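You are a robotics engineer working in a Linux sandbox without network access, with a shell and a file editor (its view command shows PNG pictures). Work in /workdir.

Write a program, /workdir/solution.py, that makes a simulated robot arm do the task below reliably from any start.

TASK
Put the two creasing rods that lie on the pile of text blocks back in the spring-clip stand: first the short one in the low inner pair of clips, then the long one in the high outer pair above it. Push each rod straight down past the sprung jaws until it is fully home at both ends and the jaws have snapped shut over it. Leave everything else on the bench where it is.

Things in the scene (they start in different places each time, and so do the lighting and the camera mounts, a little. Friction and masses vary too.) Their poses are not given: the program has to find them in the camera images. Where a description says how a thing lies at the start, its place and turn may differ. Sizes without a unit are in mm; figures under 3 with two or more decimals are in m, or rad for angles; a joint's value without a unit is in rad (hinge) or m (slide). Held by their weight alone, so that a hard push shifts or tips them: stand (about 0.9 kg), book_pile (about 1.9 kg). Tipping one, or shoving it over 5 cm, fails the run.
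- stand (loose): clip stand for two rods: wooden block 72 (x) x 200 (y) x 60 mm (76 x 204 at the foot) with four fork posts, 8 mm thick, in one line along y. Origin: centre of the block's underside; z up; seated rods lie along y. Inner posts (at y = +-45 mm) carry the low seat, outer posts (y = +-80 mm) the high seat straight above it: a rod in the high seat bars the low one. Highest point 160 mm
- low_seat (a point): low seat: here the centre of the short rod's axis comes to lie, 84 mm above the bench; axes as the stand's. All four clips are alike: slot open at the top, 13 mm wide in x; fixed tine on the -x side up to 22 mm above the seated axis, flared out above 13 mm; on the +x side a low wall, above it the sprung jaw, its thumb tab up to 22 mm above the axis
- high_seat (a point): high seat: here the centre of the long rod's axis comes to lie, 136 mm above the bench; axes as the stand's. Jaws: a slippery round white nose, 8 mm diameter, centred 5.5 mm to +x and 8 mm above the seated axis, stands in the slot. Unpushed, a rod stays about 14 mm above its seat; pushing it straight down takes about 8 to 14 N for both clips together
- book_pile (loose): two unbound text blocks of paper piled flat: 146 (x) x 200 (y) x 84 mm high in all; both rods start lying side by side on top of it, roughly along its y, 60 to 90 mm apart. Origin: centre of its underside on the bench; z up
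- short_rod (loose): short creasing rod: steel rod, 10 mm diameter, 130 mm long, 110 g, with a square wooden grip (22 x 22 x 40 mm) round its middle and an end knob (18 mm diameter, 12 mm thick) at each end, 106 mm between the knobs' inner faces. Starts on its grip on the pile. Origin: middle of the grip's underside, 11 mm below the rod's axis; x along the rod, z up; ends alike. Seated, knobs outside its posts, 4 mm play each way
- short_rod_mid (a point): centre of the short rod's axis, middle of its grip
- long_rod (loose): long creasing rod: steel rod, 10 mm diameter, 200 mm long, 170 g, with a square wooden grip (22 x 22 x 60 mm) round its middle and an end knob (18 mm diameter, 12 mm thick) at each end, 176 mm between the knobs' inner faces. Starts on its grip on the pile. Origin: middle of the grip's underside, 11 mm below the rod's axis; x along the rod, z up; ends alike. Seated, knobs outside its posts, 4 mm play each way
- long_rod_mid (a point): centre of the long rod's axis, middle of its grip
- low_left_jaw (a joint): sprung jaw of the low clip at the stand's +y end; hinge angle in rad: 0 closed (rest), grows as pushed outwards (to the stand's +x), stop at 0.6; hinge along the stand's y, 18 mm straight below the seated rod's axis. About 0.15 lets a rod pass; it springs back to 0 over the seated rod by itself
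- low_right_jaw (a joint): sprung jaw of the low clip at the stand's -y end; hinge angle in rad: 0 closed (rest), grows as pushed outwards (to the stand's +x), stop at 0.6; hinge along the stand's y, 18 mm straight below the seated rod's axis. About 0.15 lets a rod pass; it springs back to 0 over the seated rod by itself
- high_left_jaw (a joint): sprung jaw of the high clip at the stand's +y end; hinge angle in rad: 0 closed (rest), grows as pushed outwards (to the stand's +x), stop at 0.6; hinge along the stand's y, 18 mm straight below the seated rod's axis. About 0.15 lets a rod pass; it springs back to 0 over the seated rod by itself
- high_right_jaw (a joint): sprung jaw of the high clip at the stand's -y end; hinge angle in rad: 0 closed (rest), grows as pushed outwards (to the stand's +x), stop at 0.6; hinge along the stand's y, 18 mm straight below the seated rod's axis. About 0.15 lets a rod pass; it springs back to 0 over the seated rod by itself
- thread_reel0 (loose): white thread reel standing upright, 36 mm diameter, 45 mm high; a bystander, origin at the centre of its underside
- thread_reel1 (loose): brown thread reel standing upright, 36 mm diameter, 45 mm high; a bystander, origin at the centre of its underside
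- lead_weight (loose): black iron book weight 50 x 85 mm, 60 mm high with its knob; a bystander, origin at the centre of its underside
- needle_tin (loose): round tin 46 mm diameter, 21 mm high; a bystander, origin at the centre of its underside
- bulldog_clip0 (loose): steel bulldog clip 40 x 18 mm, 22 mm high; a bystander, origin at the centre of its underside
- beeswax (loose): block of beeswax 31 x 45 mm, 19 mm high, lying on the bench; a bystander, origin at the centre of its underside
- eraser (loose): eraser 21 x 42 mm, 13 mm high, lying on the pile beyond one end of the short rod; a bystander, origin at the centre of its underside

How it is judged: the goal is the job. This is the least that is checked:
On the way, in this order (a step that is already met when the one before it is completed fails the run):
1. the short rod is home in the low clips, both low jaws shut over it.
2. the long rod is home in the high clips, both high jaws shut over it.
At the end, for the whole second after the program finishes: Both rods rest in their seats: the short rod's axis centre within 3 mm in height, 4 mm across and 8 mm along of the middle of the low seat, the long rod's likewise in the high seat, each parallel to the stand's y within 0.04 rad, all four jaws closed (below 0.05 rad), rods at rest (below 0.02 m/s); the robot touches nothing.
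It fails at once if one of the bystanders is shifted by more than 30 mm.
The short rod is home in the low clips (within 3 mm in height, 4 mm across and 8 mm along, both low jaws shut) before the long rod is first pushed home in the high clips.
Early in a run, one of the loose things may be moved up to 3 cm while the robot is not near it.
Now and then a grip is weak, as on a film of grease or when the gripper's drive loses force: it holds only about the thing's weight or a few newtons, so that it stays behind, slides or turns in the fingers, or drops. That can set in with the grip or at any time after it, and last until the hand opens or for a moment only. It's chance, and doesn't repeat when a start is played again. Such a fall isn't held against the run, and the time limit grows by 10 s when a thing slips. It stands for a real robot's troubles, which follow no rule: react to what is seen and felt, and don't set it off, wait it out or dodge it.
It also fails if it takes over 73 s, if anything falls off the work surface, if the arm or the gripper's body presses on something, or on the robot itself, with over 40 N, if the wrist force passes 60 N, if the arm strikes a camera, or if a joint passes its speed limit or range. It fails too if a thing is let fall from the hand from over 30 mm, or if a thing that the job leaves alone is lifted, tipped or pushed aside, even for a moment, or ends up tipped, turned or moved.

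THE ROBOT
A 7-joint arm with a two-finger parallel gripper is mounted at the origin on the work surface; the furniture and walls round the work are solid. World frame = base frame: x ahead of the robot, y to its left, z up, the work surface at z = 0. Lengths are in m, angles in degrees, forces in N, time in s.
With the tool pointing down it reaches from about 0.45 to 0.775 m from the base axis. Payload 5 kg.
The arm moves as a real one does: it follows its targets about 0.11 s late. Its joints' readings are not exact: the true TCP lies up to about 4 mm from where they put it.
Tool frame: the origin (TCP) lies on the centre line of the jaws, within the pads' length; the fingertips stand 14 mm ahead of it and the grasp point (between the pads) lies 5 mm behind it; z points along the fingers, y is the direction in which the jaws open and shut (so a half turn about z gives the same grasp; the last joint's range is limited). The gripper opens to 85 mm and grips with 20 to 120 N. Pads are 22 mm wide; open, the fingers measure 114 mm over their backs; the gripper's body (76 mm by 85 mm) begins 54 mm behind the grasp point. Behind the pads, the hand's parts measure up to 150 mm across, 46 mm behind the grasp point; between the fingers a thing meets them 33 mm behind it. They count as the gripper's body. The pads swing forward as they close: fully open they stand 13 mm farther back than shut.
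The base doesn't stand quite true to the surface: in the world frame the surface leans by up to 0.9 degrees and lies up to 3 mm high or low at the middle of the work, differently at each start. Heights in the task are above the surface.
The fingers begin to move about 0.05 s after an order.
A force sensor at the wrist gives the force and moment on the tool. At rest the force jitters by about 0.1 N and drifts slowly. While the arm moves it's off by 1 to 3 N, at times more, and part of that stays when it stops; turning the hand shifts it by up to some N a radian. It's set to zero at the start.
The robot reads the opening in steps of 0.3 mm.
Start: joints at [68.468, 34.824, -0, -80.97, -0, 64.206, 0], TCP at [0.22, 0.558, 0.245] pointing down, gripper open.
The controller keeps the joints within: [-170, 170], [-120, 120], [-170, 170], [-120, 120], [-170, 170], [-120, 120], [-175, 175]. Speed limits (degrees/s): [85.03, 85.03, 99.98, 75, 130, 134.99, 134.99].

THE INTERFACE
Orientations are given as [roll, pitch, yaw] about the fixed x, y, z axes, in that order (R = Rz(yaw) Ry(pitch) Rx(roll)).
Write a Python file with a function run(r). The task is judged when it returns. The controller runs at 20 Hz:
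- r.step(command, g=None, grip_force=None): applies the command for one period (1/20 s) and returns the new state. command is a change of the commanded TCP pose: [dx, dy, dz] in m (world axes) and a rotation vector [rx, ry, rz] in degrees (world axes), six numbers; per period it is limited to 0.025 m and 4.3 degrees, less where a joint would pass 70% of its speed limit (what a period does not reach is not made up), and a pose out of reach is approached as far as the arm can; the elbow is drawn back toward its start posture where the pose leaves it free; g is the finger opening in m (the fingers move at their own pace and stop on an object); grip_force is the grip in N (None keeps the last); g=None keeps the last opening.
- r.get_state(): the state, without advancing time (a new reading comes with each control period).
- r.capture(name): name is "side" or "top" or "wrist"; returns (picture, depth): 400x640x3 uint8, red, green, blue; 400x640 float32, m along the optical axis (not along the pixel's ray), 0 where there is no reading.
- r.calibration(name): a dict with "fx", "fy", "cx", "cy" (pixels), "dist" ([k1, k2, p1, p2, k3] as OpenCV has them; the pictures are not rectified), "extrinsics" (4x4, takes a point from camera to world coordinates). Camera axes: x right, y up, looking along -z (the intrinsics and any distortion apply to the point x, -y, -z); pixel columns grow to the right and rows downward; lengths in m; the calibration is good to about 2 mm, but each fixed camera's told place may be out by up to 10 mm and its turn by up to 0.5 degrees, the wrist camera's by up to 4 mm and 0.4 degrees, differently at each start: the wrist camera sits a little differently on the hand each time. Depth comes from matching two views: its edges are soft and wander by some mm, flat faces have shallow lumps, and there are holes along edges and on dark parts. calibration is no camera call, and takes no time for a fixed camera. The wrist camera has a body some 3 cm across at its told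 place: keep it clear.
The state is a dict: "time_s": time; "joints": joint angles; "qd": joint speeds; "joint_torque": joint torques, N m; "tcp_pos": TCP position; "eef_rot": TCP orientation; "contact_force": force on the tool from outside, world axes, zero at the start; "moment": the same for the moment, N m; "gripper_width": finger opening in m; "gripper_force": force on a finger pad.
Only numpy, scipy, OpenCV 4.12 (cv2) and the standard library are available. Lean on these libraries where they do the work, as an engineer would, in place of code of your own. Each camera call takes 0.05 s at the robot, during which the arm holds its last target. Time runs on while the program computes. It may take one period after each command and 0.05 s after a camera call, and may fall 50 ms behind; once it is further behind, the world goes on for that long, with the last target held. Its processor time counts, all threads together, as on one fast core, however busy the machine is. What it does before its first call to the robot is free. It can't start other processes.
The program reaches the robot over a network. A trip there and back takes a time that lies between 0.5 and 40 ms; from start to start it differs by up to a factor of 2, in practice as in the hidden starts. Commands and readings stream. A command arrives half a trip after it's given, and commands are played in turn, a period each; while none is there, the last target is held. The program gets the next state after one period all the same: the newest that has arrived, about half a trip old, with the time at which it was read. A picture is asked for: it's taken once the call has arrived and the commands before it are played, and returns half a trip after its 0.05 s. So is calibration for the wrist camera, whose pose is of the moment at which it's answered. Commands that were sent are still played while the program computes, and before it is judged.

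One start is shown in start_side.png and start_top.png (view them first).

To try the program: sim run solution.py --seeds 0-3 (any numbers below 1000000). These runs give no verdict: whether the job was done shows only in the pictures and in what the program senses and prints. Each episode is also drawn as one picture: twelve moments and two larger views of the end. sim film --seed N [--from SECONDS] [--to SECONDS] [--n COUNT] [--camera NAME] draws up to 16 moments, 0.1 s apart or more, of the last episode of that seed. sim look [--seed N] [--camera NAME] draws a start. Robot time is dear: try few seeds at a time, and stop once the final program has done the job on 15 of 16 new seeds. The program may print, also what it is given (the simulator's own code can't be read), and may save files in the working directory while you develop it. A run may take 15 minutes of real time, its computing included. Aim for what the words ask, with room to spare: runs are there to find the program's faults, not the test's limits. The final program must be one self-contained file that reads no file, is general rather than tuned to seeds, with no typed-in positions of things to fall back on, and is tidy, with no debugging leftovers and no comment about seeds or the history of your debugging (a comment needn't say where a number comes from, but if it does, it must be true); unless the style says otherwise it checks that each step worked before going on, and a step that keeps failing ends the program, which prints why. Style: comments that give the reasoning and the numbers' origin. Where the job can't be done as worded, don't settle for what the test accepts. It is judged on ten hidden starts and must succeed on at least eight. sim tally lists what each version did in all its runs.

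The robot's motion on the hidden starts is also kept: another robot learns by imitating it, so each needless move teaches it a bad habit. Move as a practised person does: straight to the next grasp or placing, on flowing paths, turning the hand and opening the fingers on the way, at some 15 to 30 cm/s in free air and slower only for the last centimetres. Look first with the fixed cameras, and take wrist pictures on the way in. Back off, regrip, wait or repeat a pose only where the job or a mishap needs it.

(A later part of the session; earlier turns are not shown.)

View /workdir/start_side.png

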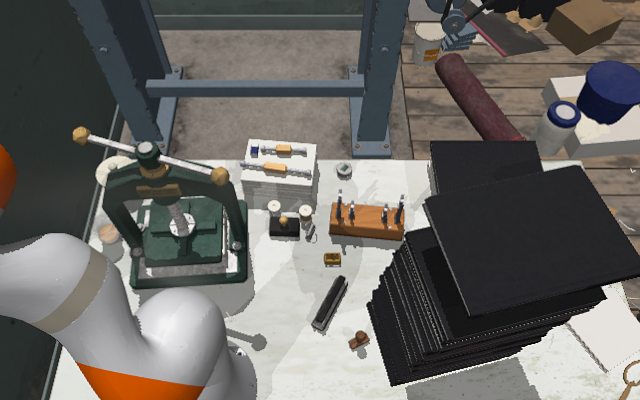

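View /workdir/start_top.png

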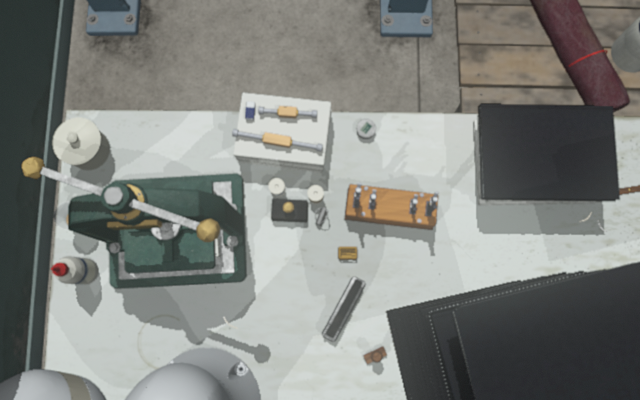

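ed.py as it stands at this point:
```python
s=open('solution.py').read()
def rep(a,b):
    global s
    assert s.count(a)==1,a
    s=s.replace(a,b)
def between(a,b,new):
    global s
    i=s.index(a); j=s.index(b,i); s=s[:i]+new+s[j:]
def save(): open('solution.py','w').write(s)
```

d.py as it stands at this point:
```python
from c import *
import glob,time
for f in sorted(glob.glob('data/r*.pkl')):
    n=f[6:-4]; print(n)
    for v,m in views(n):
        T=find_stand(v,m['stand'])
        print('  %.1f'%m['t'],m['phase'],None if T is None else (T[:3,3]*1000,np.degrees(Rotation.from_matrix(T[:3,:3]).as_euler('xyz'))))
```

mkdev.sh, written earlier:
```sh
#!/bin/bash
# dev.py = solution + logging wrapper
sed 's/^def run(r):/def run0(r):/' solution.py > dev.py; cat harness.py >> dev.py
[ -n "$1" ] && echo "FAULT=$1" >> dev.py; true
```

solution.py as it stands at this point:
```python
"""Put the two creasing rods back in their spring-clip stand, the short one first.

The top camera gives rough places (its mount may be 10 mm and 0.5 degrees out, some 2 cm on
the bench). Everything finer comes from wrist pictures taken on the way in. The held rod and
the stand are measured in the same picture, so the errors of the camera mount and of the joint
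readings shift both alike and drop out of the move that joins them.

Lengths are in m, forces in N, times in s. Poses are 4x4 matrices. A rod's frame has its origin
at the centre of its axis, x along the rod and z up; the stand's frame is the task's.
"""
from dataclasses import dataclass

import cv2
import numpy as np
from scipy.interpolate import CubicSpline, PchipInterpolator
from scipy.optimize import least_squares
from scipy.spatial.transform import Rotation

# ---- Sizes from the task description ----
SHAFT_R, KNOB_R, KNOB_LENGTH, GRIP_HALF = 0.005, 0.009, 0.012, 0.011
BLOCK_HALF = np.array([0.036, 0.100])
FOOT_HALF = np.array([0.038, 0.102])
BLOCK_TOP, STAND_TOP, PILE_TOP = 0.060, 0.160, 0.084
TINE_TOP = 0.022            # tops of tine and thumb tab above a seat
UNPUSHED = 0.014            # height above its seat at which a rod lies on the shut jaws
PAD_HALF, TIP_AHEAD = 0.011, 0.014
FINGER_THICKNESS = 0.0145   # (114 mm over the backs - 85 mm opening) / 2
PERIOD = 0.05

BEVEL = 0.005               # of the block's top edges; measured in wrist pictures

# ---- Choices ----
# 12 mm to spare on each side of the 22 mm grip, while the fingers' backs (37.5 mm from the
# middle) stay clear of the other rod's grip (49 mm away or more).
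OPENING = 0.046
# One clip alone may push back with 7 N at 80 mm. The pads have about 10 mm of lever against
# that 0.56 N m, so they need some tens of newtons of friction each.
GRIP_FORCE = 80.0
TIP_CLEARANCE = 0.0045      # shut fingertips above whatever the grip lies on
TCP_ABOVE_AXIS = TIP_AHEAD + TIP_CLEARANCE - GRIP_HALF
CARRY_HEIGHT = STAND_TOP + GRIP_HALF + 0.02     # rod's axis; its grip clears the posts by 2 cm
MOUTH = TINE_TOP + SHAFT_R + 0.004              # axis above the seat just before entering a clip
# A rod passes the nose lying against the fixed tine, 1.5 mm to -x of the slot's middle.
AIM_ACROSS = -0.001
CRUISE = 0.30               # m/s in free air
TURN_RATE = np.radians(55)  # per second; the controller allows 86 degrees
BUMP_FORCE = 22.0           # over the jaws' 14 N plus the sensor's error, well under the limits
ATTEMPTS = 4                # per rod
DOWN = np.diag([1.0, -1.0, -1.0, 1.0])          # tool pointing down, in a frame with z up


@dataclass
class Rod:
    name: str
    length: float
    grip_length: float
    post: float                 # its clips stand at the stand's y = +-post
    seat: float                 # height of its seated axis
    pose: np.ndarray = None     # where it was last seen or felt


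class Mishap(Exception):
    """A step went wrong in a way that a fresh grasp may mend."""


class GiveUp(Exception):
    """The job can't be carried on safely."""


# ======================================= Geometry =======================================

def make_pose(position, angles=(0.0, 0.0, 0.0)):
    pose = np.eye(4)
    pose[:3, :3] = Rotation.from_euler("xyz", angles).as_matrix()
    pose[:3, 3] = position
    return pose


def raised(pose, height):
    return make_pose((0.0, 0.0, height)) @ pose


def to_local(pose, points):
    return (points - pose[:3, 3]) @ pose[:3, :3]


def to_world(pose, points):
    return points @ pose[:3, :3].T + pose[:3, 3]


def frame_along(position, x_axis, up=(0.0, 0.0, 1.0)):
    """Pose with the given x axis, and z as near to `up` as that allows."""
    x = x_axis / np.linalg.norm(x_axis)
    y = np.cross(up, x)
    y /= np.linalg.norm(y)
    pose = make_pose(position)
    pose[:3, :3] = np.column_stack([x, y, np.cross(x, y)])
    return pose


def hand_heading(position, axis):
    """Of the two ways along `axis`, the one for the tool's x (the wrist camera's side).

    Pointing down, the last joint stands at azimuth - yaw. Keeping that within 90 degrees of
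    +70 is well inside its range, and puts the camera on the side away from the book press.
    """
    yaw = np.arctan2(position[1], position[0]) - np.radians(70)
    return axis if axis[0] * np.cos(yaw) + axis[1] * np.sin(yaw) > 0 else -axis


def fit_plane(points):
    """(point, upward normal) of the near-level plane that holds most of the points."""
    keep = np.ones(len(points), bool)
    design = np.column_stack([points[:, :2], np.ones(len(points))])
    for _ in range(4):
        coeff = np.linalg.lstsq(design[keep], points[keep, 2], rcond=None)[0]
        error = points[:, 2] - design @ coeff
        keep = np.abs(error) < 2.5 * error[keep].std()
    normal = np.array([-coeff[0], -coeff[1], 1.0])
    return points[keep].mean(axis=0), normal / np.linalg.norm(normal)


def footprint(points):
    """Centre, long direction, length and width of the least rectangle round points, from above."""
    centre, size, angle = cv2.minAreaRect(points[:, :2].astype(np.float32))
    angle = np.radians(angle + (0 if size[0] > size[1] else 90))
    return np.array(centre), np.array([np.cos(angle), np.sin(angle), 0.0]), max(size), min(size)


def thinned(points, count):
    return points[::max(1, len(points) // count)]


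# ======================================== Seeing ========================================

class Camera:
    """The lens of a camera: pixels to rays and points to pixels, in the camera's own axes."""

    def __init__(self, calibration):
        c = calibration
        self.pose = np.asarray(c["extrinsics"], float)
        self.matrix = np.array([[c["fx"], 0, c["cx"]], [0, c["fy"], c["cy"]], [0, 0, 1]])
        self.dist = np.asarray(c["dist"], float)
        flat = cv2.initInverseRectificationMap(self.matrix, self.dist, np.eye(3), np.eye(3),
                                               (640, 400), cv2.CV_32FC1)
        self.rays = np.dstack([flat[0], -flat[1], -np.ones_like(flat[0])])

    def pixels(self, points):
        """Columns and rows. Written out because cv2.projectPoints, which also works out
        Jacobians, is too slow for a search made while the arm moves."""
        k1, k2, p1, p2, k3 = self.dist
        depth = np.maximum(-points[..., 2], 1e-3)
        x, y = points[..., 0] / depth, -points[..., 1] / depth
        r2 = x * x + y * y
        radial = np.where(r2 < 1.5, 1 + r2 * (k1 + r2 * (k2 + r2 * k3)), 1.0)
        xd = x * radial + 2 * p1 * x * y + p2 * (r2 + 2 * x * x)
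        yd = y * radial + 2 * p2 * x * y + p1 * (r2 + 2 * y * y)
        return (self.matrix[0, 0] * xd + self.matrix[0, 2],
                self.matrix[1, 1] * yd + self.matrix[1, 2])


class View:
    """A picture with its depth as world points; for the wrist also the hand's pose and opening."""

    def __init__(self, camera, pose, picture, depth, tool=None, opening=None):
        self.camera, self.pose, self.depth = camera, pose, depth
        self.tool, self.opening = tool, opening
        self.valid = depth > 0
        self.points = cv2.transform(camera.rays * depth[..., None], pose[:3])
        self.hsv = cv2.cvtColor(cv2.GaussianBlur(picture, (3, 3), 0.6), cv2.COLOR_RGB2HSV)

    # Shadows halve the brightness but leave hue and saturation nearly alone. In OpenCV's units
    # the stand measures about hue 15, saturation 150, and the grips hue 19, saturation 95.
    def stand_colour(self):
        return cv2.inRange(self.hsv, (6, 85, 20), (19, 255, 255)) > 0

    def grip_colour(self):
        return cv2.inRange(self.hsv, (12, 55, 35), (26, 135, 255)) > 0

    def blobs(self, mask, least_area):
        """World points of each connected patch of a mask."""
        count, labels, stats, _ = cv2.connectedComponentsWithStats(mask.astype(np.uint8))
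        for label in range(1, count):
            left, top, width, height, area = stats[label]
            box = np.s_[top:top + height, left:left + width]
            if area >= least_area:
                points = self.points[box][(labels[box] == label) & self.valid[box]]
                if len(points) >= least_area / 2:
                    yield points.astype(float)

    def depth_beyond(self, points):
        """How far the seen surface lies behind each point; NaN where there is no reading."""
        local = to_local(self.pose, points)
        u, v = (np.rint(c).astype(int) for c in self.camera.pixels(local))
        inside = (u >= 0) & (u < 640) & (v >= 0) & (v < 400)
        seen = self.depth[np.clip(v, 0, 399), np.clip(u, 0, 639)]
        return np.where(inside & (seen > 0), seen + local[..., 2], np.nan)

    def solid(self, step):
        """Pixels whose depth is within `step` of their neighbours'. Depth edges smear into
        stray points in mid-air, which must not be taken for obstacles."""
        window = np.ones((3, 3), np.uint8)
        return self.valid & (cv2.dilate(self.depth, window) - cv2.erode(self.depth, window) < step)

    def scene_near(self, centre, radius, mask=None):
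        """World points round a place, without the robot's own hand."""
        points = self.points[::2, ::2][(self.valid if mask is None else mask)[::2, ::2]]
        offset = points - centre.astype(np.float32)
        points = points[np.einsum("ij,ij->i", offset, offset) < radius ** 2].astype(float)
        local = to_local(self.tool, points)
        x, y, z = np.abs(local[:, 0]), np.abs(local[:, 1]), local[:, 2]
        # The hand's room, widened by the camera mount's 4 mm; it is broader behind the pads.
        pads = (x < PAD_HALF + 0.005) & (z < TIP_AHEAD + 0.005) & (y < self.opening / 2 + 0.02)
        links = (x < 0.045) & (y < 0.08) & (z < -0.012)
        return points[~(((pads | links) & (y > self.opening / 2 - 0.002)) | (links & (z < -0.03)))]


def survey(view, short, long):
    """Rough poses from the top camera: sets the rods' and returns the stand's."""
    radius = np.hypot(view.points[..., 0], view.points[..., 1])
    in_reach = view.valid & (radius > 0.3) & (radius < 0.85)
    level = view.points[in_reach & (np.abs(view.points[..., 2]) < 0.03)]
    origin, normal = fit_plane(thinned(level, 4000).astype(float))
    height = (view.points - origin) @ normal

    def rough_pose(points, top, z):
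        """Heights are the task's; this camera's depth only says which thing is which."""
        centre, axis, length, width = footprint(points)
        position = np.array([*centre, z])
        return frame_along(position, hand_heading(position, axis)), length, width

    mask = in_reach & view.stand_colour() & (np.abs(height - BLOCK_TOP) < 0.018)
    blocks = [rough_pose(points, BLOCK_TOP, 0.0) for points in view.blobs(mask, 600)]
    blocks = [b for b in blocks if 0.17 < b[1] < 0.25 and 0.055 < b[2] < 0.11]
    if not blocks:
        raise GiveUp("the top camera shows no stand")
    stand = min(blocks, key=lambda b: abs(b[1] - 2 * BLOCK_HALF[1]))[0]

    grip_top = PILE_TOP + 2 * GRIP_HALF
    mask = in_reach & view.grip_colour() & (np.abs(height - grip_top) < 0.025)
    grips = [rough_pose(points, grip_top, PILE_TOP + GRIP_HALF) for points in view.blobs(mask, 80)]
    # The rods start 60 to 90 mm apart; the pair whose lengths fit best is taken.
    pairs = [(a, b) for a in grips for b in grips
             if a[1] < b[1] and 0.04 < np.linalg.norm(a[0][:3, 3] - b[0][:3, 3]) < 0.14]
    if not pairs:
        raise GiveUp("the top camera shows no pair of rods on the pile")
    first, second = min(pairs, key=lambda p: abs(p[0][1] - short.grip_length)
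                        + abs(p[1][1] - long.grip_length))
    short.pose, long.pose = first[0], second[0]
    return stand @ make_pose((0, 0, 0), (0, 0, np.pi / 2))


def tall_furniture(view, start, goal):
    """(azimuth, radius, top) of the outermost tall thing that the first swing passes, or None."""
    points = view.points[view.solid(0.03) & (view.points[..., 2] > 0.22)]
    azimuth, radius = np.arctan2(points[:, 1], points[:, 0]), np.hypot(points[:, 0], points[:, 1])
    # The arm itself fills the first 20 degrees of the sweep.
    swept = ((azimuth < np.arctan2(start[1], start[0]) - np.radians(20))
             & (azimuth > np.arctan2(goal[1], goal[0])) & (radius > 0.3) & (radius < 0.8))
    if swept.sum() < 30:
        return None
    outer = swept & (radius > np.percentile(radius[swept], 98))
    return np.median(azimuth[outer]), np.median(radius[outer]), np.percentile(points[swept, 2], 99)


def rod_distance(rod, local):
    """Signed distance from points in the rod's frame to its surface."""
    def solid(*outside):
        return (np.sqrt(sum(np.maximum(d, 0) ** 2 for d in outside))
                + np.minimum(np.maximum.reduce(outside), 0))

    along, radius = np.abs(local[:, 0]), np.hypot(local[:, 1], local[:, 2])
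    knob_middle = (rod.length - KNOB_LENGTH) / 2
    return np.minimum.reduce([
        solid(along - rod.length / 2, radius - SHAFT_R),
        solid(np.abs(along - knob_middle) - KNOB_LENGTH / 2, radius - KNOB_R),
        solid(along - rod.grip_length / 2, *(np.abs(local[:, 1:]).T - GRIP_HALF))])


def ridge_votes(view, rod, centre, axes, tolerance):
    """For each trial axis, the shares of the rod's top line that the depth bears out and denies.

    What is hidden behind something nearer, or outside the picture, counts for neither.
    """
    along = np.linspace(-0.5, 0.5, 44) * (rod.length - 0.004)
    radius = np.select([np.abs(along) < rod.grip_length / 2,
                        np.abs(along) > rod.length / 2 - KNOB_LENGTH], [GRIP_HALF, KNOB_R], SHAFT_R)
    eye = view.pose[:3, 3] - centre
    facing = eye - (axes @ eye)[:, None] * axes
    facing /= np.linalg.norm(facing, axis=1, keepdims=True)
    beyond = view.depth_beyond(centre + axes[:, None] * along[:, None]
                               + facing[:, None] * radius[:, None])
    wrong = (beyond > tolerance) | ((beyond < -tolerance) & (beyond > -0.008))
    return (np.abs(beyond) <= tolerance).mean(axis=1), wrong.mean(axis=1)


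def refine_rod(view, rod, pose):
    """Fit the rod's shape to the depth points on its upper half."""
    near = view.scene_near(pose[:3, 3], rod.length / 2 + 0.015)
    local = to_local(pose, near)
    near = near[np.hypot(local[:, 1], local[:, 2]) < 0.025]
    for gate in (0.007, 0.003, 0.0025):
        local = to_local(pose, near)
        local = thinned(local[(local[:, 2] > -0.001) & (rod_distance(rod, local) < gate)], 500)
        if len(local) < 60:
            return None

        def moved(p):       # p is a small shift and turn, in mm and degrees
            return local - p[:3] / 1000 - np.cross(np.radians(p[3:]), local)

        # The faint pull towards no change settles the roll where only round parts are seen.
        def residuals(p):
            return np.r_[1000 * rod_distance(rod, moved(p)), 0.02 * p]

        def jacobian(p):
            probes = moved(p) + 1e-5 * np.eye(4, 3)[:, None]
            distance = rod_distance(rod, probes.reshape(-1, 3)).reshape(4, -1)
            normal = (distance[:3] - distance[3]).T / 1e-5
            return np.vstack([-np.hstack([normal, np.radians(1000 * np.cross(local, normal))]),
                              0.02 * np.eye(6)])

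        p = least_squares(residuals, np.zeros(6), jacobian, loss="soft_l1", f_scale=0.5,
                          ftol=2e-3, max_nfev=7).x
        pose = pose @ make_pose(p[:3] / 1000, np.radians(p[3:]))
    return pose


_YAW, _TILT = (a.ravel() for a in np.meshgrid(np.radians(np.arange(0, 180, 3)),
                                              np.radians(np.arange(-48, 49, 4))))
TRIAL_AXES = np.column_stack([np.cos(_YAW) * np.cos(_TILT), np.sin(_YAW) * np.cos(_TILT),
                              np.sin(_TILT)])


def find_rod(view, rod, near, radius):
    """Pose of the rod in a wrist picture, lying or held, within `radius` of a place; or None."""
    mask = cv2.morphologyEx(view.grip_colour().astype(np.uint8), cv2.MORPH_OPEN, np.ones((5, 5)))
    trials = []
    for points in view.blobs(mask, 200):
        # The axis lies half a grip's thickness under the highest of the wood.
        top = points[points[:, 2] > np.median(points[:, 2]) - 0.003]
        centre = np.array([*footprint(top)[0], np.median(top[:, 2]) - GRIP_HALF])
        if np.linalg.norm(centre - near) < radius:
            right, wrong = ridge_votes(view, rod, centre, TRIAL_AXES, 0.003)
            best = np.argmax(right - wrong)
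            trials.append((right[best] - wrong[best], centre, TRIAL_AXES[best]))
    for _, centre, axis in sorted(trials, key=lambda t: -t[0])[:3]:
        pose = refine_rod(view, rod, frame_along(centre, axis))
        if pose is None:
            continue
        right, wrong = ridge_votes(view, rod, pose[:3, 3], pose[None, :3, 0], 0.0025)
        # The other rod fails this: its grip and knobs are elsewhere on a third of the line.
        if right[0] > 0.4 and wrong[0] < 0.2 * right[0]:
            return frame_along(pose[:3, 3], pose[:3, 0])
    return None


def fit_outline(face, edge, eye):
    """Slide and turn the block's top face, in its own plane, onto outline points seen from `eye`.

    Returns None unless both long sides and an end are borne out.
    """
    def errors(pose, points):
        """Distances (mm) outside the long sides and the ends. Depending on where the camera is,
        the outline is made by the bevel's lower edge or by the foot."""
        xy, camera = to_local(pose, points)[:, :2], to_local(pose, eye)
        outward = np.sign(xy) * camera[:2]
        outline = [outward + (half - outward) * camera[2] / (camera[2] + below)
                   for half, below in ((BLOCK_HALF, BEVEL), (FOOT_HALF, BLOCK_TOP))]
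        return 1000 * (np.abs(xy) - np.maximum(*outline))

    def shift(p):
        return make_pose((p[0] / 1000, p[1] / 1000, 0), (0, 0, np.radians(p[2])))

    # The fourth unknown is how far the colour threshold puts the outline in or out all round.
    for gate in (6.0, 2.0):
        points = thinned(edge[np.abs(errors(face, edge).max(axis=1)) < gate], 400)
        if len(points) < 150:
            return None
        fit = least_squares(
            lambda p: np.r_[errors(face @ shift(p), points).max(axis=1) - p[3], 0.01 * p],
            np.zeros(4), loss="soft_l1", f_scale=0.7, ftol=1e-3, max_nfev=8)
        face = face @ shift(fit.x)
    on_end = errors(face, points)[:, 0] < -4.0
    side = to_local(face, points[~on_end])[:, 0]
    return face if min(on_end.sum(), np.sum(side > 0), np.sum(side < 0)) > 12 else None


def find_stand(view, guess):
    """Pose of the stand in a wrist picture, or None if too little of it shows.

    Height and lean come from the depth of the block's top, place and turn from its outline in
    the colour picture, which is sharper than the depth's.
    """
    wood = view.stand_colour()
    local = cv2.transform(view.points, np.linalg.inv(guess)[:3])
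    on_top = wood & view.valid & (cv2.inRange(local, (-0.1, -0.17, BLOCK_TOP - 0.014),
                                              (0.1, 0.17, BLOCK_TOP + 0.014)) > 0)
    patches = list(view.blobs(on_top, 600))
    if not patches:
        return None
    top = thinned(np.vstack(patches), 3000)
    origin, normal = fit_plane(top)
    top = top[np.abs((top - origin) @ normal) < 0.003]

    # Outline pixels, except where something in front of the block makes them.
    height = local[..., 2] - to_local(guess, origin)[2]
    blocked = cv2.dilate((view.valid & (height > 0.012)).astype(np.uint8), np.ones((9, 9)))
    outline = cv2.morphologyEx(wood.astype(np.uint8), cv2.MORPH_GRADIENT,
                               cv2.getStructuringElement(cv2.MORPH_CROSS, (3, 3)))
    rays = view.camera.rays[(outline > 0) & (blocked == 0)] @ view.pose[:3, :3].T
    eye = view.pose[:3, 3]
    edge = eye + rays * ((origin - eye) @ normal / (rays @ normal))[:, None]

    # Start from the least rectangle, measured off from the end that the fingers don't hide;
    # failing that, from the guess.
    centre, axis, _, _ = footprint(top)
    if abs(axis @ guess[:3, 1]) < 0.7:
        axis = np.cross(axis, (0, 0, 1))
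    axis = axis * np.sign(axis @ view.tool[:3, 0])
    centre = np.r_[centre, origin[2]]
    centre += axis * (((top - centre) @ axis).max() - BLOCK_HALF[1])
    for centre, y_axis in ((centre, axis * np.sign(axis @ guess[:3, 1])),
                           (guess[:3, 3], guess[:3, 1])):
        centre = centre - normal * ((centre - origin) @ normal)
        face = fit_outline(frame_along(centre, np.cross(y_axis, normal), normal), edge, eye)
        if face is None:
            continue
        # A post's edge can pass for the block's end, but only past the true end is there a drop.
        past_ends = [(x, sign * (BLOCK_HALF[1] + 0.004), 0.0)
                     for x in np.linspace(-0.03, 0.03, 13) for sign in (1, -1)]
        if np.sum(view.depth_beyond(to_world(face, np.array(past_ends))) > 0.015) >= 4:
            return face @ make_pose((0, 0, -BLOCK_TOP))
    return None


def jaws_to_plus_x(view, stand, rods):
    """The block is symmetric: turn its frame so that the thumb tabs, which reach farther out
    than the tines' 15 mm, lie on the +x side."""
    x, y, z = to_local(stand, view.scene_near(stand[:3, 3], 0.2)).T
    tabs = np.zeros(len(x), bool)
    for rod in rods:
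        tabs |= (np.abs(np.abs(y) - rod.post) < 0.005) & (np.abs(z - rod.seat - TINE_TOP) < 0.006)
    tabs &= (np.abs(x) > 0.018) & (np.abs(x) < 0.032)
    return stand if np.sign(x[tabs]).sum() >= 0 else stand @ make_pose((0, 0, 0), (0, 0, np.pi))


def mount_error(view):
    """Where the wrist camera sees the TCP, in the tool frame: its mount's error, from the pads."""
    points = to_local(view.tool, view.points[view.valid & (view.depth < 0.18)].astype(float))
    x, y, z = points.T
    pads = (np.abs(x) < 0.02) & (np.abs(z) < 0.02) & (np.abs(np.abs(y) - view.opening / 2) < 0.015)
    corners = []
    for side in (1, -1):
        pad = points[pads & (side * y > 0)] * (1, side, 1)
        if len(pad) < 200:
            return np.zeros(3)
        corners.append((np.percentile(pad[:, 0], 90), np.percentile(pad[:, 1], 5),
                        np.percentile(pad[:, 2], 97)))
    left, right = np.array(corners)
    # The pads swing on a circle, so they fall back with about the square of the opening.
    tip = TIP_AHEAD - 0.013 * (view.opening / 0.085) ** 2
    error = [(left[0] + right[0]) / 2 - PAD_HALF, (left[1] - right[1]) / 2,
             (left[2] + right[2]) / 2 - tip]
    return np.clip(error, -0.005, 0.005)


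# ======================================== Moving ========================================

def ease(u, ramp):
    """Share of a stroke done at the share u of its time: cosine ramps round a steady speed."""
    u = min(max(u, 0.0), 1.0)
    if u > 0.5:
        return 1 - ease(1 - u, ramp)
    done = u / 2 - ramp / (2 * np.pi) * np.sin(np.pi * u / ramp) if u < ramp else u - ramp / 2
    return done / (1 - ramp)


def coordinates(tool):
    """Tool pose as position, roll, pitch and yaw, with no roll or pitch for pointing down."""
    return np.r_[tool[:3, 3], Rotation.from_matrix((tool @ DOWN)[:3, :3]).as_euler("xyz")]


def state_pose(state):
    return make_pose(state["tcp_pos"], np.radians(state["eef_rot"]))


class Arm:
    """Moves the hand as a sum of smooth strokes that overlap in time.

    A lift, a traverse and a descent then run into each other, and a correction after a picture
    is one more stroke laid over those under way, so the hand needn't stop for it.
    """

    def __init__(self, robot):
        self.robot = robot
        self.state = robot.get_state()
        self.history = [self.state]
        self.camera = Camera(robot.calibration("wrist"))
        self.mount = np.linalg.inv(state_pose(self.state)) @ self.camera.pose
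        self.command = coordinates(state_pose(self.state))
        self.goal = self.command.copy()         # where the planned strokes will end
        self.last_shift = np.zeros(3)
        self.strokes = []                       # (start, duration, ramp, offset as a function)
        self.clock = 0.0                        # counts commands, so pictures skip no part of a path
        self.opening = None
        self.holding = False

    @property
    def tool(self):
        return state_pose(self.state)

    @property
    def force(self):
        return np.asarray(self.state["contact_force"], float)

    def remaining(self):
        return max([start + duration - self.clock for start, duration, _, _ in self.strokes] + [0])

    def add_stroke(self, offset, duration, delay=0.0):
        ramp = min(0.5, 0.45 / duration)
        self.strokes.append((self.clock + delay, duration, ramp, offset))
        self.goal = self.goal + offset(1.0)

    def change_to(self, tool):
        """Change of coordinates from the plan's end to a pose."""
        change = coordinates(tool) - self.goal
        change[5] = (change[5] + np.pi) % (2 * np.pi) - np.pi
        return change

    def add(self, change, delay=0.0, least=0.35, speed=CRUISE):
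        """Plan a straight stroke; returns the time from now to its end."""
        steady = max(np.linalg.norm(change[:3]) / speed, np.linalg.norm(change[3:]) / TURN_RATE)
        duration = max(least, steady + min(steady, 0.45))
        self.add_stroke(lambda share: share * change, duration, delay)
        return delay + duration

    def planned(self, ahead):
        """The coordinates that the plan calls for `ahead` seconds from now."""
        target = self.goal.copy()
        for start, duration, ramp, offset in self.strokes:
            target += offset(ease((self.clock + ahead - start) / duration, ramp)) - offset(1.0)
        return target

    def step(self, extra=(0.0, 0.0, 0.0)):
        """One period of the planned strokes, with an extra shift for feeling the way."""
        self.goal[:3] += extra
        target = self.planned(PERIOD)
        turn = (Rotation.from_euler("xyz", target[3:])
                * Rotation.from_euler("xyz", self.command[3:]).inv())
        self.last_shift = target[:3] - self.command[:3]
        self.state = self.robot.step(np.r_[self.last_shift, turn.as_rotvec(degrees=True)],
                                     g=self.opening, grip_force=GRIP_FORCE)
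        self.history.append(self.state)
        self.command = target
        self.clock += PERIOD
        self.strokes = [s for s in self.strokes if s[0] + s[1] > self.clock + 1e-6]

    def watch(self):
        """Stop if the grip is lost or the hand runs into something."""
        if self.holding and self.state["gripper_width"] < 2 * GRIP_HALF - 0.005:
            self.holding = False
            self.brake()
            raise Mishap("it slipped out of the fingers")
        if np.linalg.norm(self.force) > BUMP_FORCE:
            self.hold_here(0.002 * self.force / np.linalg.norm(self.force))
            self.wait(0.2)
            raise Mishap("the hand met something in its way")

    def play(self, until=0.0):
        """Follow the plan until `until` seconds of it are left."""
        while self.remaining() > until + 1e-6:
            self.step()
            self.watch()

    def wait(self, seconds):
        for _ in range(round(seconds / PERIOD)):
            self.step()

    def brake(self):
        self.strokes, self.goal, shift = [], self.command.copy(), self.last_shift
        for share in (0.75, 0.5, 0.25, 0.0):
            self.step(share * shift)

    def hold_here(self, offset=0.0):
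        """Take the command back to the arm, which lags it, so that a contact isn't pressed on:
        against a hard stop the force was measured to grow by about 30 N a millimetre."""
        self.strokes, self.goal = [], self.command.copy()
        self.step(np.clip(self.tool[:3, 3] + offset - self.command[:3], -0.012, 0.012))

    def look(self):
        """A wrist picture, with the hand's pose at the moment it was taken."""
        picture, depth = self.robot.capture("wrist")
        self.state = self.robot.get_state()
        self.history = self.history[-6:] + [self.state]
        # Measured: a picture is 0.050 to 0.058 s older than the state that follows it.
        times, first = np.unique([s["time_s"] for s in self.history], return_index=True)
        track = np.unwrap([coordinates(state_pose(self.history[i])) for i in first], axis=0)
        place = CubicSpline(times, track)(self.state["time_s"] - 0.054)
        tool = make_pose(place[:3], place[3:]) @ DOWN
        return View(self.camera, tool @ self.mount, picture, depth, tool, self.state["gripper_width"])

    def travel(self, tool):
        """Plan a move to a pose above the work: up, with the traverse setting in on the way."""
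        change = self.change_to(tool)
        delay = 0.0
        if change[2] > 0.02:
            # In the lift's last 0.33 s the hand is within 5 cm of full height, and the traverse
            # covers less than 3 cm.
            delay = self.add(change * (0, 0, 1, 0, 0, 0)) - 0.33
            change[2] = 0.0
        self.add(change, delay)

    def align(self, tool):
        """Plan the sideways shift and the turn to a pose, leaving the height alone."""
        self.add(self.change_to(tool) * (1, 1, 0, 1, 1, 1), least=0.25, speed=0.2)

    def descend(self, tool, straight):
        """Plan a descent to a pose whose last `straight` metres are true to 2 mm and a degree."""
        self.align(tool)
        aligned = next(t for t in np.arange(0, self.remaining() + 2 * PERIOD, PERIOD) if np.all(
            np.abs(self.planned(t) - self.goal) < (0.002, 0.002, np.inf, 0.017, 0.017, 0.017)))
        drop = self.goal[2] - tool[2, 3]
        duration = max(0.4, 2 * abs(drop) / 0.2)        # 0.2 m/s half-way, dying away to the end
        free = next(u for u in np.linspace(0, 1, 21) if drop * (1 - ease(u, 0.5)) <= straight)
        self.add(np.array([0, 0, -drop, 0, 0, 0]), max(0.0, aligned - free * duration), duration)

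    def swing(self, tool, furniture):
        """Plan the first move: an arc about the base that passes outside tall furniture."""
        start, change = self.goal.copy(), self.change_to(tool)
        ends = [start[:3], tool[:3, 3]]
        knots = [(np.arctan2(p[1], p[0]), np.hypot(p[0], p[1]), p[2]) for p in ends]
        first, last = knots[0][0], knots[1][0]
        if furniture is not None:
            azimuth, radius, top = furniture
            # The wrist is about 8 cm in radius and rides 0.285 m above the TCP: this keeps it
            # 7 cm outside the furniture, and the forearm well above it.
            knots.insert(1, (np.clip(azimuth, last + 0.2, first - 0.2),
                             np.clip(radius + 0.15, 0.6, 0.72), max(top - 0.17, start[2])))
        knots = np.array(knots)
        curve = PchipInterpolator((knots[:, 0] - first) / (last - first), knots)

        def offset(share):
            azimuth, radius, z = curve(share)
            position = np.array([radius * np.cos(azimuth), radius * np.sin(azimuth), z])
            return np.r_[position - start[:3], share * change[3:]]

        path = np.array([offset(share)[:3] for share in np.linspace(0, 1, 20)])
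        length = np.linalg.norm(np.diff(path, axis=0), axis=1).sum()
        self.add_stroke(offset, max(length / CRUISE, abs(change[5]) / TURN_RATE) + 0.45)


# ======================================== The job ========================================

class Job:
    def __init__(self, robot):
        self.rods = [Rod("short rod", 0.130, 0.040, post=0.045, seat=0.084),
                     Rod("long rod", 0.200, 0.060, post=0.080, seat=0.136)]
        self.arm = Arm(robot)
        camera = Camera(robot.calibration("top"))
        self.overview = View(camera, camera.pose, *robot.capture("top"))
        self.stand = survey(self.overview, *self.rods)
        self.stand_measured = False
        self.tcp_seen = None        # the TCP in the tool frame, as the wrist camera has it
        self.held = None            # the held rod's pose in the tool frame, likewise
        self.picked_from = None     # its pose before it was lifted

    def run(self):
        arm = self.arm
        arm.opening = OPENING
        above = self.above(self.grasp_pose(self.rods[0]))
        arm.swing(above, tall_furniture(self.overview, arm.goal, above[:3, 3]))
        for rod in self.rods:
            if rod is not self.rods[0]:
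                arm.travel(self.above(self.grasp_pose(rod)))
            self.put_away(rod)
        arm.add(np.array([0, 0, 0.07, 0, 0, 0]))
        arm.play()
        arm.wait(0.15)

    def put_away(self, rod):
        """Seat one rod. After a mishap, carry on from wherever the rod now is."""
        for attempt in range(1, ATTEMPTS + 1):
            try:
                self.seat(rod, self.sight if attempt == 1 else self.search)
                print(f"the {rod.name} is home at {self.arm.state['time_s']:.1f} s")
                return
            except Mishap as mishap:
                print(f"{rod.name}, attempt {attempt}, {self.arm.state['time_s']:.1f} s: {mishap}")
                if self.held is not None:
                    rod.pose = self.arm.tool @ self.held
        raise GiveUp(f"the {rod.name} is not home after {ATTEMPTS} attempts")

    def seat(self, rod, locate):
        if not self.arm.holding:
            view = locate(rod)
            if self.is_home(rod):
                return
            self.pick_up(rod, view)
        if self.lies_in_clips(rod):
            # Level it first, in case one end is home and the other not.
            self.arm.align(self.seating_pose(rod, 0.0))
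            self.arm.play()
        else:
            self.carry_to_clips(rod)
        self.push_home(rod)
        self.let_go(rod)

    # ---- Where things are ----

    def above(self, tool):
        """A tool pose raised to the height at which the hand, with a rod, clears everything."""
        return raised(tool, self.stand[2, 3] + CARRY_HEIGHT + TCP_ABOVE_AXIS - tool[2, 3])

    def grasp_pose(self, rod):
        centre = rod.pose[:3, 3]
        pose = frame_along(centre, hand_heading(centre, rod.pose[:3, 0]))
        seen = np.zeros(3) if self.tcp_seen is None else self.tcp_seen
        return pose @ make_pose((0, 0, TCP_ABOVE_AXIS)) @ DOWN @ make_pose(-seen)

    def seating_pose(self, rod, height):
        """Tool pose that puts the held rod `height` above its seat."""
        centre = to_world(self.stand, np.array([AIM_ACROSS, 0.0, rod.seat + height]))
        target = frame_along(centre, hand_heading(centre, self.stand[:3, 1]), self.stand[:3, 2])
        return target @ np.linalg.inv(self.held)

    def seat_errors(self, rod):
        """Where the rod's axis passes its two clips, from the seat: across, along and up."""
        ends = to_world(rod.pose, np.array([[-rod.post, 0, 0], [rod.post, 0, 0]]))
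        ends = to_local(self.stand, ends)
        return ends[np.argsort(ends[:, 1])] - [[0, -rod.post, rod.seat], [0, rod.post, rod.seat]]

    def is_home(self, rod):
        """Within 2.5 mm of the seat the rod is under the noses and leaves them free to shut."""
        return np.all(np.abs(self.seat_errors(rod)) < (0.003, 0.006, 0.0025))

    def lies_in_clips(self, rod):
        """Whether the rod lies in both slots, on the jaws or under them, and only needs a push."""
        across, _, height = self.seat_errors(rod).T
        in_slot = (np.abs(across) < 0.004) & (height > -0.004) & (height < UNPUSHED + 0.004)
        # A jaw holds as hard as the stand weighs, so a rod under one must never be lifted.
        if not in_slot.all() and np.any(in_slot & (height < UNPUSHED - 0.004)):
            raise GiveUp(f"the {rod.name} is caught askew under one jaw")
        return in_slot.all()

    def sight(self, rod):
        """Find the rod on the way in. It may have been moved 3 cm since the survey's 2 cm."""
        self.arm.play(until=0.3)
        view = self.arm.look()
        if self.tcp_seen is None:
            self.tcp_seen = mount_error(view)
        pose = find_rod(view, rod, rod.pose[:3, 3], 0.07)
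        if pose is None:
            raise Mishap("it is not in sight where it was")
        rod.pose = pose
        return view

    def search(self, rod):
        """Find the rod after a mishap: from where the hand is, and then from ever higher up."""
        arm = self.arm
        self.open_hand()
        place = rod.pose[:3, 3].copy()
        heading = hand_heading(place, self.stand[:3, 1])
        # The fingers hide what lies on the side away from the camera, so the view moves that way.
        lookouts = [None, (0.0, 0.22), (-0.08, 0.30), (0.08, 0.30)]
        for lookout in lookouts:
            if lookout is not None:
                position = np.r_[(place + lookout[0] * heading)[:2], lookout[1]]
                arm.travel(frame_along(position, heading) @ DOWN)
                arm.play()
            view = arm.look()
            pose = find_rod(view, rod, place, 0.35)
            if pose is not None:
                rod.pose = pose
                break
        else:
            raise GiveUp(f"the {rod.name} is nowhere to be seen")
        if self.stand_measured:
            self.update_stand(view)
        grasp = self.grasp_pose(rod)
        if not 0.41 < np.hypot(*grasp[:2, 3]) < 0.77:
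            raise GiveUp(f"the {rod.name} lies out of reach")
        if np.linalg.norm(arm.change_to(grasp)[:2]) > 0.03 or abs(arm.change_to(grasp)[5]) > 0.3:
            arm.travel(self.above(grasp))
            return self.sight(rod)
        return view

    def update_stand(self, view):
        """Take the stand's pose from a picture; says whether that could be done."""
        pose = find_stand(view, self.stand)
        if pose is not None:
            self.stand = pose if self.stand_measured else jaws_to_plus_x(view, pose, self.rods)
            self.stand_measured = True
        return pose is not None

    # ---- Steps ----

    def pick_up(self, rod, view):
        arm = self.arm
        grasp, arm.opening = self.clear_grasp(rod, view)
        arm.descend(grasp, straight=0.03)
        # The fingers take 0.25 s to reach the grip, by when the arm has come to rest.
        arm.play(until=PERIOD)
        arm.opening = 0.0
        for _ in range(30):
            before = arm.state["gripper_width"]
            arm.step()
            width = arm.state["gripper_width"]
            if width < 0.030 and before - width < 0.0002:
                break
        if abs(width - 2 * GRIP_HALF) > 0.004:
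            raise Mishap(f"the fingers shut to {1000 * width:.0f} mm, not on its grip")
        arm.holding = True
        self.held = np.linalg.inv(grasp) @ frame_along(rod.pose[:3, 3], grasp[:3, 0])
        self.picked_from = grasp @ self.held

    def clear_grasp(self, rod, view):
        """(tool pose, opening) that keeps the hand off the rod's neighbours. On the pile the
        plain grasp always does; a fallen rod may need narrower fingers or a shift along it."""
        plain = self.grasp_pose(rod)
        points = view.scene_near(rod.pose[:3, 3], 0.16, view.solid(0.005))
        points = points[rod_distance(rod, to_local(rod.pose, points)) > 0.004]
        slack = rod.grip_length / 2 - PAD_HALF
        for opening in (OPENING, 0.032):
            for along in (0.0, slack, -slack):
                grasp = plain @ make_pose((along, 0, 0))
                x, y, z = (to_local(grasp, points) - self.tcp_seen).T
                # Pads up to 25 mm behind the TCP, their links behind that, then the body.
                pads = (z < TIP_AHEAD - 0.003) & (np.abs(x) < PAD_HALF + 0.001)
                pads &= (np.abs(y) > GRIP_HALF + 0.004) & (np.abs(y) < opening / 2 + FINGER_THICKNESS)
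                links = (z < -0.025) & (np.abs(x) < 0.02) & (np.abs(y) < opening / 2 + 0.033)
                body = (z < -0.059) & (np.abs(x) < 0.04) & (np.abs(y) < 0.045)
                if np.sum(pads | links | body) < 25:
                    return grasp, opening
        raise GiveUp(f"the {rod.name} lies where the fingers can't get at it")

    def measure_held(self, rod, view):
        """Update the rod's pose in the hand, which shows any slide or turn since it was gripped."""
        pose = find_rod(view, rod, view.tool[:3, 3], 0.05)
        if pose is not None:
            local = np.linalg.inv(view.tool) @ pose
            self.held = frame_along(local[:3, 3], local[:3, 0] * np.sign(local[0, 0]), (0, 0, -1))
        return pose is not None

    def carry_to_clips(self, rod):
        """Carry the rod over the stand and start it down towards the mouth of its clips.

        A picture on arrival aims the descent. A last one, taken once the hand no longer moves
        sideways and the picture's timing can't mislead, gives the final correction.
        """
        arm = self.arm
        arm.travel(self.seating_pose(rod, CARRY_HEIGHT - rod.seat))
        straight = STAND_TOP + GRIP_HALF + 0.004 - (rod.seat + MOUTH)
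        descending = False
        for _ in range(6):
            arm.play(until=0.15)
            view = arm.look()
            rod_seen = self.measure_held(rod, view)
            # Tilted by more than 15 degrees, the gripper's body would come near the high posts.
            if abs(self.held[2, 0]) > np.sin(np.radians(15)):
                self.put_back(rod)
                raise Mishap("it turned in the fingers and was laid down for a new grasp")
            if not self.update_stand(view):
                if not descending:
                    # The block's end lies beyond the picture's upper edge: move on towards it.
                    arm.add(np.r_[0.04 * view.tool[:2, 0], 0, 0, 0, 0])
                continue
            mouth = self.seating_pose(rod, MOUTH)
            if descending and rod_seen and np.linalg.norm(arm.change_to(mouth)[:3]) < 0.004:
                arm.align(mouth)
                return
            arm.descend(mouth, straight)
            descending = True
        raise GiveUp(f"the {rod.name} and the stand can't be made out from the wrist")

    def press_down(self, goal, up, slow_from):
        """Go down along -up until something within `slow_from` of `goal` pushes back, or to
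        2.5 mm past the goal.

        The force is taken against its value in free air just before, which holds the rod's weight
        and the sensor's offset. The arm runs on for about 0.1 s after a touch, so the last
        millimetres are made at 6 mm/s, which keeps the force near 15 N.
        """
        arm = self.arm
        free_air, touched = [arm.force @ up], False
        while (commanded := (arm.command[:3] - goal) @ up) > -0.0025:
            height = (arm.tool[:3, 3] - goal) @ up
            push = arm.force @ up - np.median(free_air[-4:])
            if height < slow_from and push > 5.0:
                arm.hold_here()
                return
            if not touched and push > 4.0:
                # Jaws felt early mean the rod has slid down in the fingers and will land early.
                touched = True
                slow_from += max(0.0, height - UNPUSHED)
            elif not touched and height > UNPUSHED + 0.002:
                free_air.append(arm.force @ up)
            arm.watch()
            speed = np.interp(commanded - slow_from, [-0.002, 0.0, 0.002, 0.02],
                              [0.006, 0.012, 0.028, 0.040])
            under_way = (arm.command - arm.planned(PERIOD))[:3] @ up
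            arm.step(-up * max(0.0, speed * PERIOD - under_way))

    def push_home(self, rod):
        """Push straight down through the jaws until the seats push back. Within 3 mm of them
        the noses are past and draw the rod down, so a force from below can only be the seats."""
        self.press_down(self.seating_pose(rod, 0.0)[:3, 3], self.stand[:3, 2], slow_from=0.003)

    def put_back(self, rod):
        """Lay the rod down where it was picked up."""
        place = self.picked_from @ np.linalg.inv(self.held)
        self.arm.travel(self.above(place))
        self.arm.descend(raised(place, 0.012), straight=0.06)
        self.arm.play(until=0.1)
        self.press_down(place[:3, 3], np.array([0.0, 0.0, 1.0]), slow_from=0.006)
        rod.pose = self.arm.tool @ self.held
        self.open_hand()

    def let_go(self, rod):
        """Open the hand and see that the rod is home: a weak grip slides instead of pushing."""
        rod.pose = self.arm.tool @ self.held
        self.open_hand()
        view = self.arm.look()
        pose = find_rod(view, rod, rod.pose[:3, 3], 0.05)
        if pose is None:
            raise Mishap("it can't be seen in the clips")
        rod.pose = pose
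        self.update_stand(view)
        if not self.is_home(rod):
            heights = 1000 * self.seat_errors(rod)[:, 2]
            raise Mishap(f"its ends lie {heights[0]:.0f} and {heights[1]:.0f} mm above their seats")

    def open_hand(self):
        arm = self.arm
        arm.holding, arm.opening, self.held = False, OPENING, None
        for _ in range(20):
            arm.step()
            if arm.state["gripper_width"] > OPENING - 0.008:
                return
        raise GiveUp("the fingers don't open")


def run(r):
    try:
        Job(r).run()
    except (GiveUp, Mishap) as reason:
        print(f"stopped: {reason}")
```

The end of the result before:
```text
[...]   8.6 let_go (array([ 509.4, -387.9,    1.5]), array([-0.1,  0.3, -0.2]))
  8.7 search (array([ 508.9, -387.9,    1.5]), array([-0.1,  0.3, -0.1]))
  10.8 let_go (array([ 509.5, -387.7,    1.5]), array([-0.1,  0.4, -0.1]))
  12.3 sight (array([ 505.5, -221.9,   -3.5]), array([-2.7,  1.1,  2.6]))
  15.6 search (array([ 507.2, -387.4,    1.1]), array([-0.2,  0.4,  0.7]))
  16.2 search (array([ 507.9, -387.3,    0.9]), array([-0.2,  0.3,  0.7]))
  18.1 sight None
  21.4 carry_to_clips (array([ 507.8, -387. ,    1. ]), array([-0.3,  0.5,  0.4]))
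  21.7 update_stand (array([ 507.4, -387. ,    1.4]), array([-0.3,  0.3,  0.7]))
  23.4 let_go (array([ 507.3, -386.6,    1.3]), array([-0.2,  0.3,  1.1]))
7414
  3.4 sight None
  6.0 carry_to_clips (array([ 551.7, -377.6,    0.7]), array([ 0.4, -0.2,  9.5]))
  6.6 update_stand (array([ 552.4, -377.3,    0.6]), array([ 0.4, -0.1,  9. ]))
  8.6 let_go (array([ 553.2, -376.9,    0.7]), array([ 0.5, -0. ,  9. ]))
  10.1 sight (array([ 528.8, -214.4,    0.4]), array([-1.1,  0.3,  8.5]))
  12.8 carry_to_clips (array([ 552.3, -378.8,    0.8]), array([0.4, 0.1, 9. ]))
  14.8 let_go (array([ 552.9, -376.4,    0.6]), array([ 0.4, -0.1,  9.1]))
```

```bash
cd /workdir; python3 - <<'E'
from ed import *
rep("    Returns None unless both long sides and an end are borne out.","    Returns the face and which end (y = +1 or -1) was seen, or None unless both long sides and an\n    end are borne out.")
between("    on_end = errors(face, points)","def find_stand",'''    on_end = errors(face, points)[:, 0] < -4.0
    x, y, _ = to_local(face, points).T
    end = 1 if np.sign(y[on_end]).sum() > 0 else -1
    support = [on_end & (end * y > 0), ~on_end & (x > 0), ~on_end & (x < 0)]
    return (face, end) if np.sum(support, axis=1).min() > 12 else None


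''')
between("        face = fit_outline(frame_along","    return None\n\n\ndef jaws",'''        fit = fit_outline(frame_along(centre, np.cross(y_axis, normal), normal), edge, eye)
        if fit is None:
            continue
        # A post's edge can pass for the block's end. Only with the true one does the depth drop
        # away just past it, and nowhere within the face.
        face, end = fit
        probes = np.array([[(x, y, 0.0) for x in np.linspace(-0.028, 0.028, 12)]
                           for y in (end * (BLOCK_HALF[1] + 0.004), *np.linspace(-0.09, 0.09, 19))])
        drop = view.depth_beyond(to_world(face, probes)) > 0.015
        if drop[0].sum() >= 4 and drop[1:].sum() < 4:
            return face @ make_pose((0, 0, -BLOCK_TOP))
''')
between("            if not self.update_stand(view):","            mouth = self.seating_pose(rod, MOUTH)",'''            if not self.update_stand(view) and not descending:
                # The block's end lies beyond the picture's upper edge: move on towards it.
                arm.add(np.r_[0.04 * view.tool[:2, 0], 0, 0, 0, 0])
                continue
''')
between("        if self.stand_measured:\n            self.update_stand(view)","    def update_stand",'''        grasp = self.grasp_pose(rod)
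        if not 0.41 < np.hypot(*grasp[:2, 3]) < 0.77:
            raise GiveUp(f"the {rod.name} lies out of reach")
        if np.linalg.norm(arm.change_to(grasp)[:2]) > 0.03 or abs(arm.change_to(grasp)[5]) > 0.3:
            arm.travel(self.above(grasp))
            view = self.sight(rod)
        if np.linalg.norm((rod.pose - self.stand)[:2, 3]) < 0.04:
            self.update_stand(view)     # a rod that fell on the stand may have shifted it
        return view

''')
save()
E
python3 d.py | awk '/None/{printf "%s %s None; ",$1,$2; next}{print}'
cat >> harness.py <<'E'
_gp=Job.grasp_pose
def gp(self,rod):
    g=_gp(self,rod); key=int(abs(LOG['cal_top']['extrinsics'][0,3])*1e6%1e4)
    if FAULT and FAULT.plan[key][2:]==('tilt',) and self.picked_from is None and self.tcp_seen is not None:
        return raised(g,.003)@make_pose((0,0,.0075))@make_pose((0,0,0),(0,.33,0))@make_pose((0,0,-.0075))
    return g
Job.grasp_pose=gp
E
./mkdev.sh "Fault({4908:('none','late','tilt'),6605:('above','early'),468:('early','above'),1279:('late','early')})"; sim run dev.py --seeds 3-6 | grep -v -e 'held True' -e 'stand True'
```

```text
1279
3.4 sight None;   6.2 carry_to_clips (array([ 480.7, -419.8,    6.2]), array([ -0. ,   0.4, -10.5]))
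  7.0 search (array([ 481.1, -419.5,    6.1]), array([  0.1,   0.4, -10.4]))
  7.6 search (array([ 481. , -419.3,    6.1]), array([  0. ,   0.3, -10.4]))
9.4 sight None;   12.9 carry_to_clips (array([ 481.3, -419.6,    6.2]), array([ -0.1,   0.4, -10.5]))
  13.6 update_stand (array([ 480.8, -419.7,    6.8]), array([ -0.1,   0.3, -10.3]))
15.3 let_go None; 15.4 search None; 17.0 carry_to_clips None; 17.2 update_stand None; 17.5 update_stand None; 17.7 update_stand None; 18.0 update_stand None; 18.2 update_stand None; 468
3.4 sight None;   6.0 carry_to_clips (array([ 406.2, -365.9,   -2.6]), array([  0.6,   0. , -10.4]))
  6.8 update_stand (array([ 406.2, -366.5,   -3.1]), array([  0.6,   0. , -10.4]))
  8.3 let_go (array([ 406.3, -366.2,   -2.4]), array([  0.7,   0.1, -10.2]))
9.9 sight None;   12.8 carry_to_clips (array([ 406.6, -366.1,   -2.9]), array([  0.5,   0.1, -10.1]))
  13.1 update_stand (array([ 406.8, -366.5,   -2.5]), array([  0.5,   0. , -10.4]))
  14.7 let_go (array([ 406.8, -366. ,   -2.6]), array([  0.6,   0. , -10.3]))
4908
4.1 sight None; 6.3 search None;   9.0 carry_to_clips (array([ 612.5, -179.8,    4.6]), array([ 0.3, -0.9, -9.2]))
  9.6 update_stand (array([ 612.8, -179.9,    5. ]), array([ 0.3, -1.1, -9.1]))
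  11.4 let_go (array([ 613.7, -179.9,    4.4]), array([ 0.4, -1.1, -9.2]))
12.9 sight None;   15.8 carry_to_clips (array([ 613.6, -180.1,    4.5]), array([ 0.2, -1.1, -9.2]))
  16.1 update_stand (array([ 613.7, -179.9,    4.8]), array([ 0.3, -1.1, -9.1]))
  17.4 let_go (array([ 613.6, -179.5,    4.4]), array([ 0.4, -1.1, -9.1]))
  17.5 search (array([ 613.6, -179.6,    4.4]), array([ 0.3, -1.1, -9.1]))
  19.6 let_go (array([ 614.7, -179.6,    4.4]), array([ 0.4, -1.1, -9. ]))
6605
3.5 sight None;   6.1 carry_to_clips (array([ 509.8, -387.1,    1.2]), array([-0.1,  0.2, -0.3]))
  6.7 update_stand (array([ 508.5, -388.1,    0.8]), array([-0.2,  0.3,  0.1]))
  8.6 let_go (array([ 509.4, -387.9,    1.5]), array([-0.1,  0.3, -0.2]))
  8.7 search (array([ 508.9, -387.9,    1.5]), array([-0.1,  0.3, -0.1]))
  10.8 let_go (array([ 509.5, -387.7,    1.5]), array([-0.1,  0.4, -0.1]))
  12.3 sight (array([ 509.3, -390.4,    4.6]), array([-2.8,  1. , -0.1]))
  15.6 search (array([ 507.2, -387.4,    1.1]), array([-0.2,  0.4,  0.7]))
  16.2 search (array([ 507.9, -387.3,    0.9]), array([-0.2,  0.3,  0.7]))
18.1 sight None;   21.4 carry_to_clips (array([ 507.8, -387. ,    1. ]), array([-0.3,  0.5,  0.4]))
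  21.7 update_stand (array([ 507.4, -387. ,    1.4]), array([-0.3,  0.3,  0.7]))
  23.4 let_go (array([ 507.3, -386.6,    1.3]), array([-0.2,  0.3,  1.1]))
7414
3.4 sight None;   6.0 carry_to_clips (array([ 551.7, -377.6,    0.7]), array([ 0.4, -0.2,  9.5]))
  6.6 update_stand (array([ 552.4, -377.3,    0.6]), array([ 0.4, -0.1,  9. ]))
  8.6 let_go (array([ 553.2, -376.9,    0.7]), array([ 0.5, -0. ,  9. ]))
  10.1 sight (array([ 554.6, -376.5,    3.5]), array([-1.1,  0.3,  9.6]))
  12.8 carry_to_clips (array([ 552.3, -378.8,    0.8]), array([0.4, 0.1, 9. ]))
  14.8 let_go (array([ 552.9, -376.4,    0.6]), array([ 0.4, -0.1,  9.1]))
seed 3: stopped at 8.51 s: the arm or the gripper's body pressed on something with over 40 N (arm wrist1 on nipping_press_bar_c2) (8.51 s, 0.07 s of it while the program computed)
  peaks (forces smoothed over 0.04 s; joint_speed as a share of its limit): {'wrist_N': 15.27, 'joint_speed': 0.66}
  printed:
     4.08 sight [ 448.24 -317.9    96.09] [  0.     0.15 117.84] tcp [ 0.34 -0.05 -0.41]
seed 4: ran (21.05 s, 0.22 s of it while the program computed)
  peaks (forces smoothed over 0.04 s; joint_speed as a share of its limit): {'wrist_N': 11.37, 'joint_speed': 0.32}
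  printed:
     3.47 sight [ 574.41 -174.79   95.05] [ -0.    -0.13 108.02] tcp [ 0.35 -0.32  1.67]
     6.83 FAULT above
          pushed [-0.02 -0.07 22.49] [1.47 1.53 2.1 ]
          seat [-1.33  0.56  8.82 -1.01  0.56  8.63]
    short rod, attempt 1, 7.6 s: its ends lie 9 and 9 mm above their seats
     7.78 search [ 507.73 -386.95   94.21] [ 0.    0.22 89.74]
          pushed [ 0.06 -0.08 -0.05] [ 0.04  3.51 13.3 ]
          seat [-1.21  0.54 -0.02 -0.99  0.54  0.02]
    the short rod is home at 9.7 s
     11.24 sight [ 643.03 -148.17   94.07] [ 0.    0.2  94.58] tcp [ 0.35 -0.32  1.67]
     13.24 FAULT early
    long rod, attempt 1, 13.8 s: it slipped out of the fingers
     14.54 sight [ 560.48 -230.77   94.99] [ 0.    0.13 90.09] tcp [ 0.35 -0.32  1.67]
     14.54 search [ 560.48 -230.77   94.99] [ 0.    0.13 90.09]
          pushed [ 0.16 -0.05 -0.33] [-0.11  3.58 12.81]
          seat [-0.84 -0.44  0.06 -0.27 -0.44  0.01]
    the long rod is home at 19.1 s
    data/r6605.pkl
seed 5: ran (9.88 s, 0.07 s of it while the program computed)
  peaks (forces smoothed over 0.04 s; joint_speed as a share of its limit): {'wrist_N': 10.45, 'joint_speed': 0.36}
  printed:
     3.38 sight [ 568.06 -153.74   95.51] [ 0.   -0.36 85.73] tcp [2.48 0.67 1.42]
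     5.33 FAULT early
    short rod, attempt 1, 5.9 s: it slipped out of the fingers
     8.58 search [ 470.1  -314.09  191.03] [ -0.01   0.11 -97.16]
    stopped: the short rod is nowhere to be seen
    data/r468.pkl
seed 6: ran (8.64 s, 0.12 s of it while the program computed)
  peaks (forces smoothed over 0.04 s; joint_speed as a share of its limit): {'wrist_N': 9.89, 'joint_speed': 0.33}
  printed:
     3.43 sight [ 619.12 -155.08  100.75] [-0.   -0.24 96.73] tcp [-0.24  0.95  1.18]
     6.08 FAULT late
    short rod, attempt 1, 6.6 s: it slipped out of the fingers
     7.29 sight [ 418.44 -412.19   17.28] [ 0.    0.07 87.45] tcp [-0.24  0.95  1.18]
     7.29 search [ 418.44 -412.19   17.28] [ 0.    0.07 87.45]
    stopped: the short rod lies where the fingers can't get at it
    data/r1279.pkl
seed 3 drawn, picture: /workdir/pics/film_23_3.png
seed 4 drawn, picture: /workdir/pics/film_23_4.png
seed 5 drawn, picture: /workdir/pics/film_23_5.png
seed 6 drawn, picture: /workdir/pics/film_23_6.png
4 run
```

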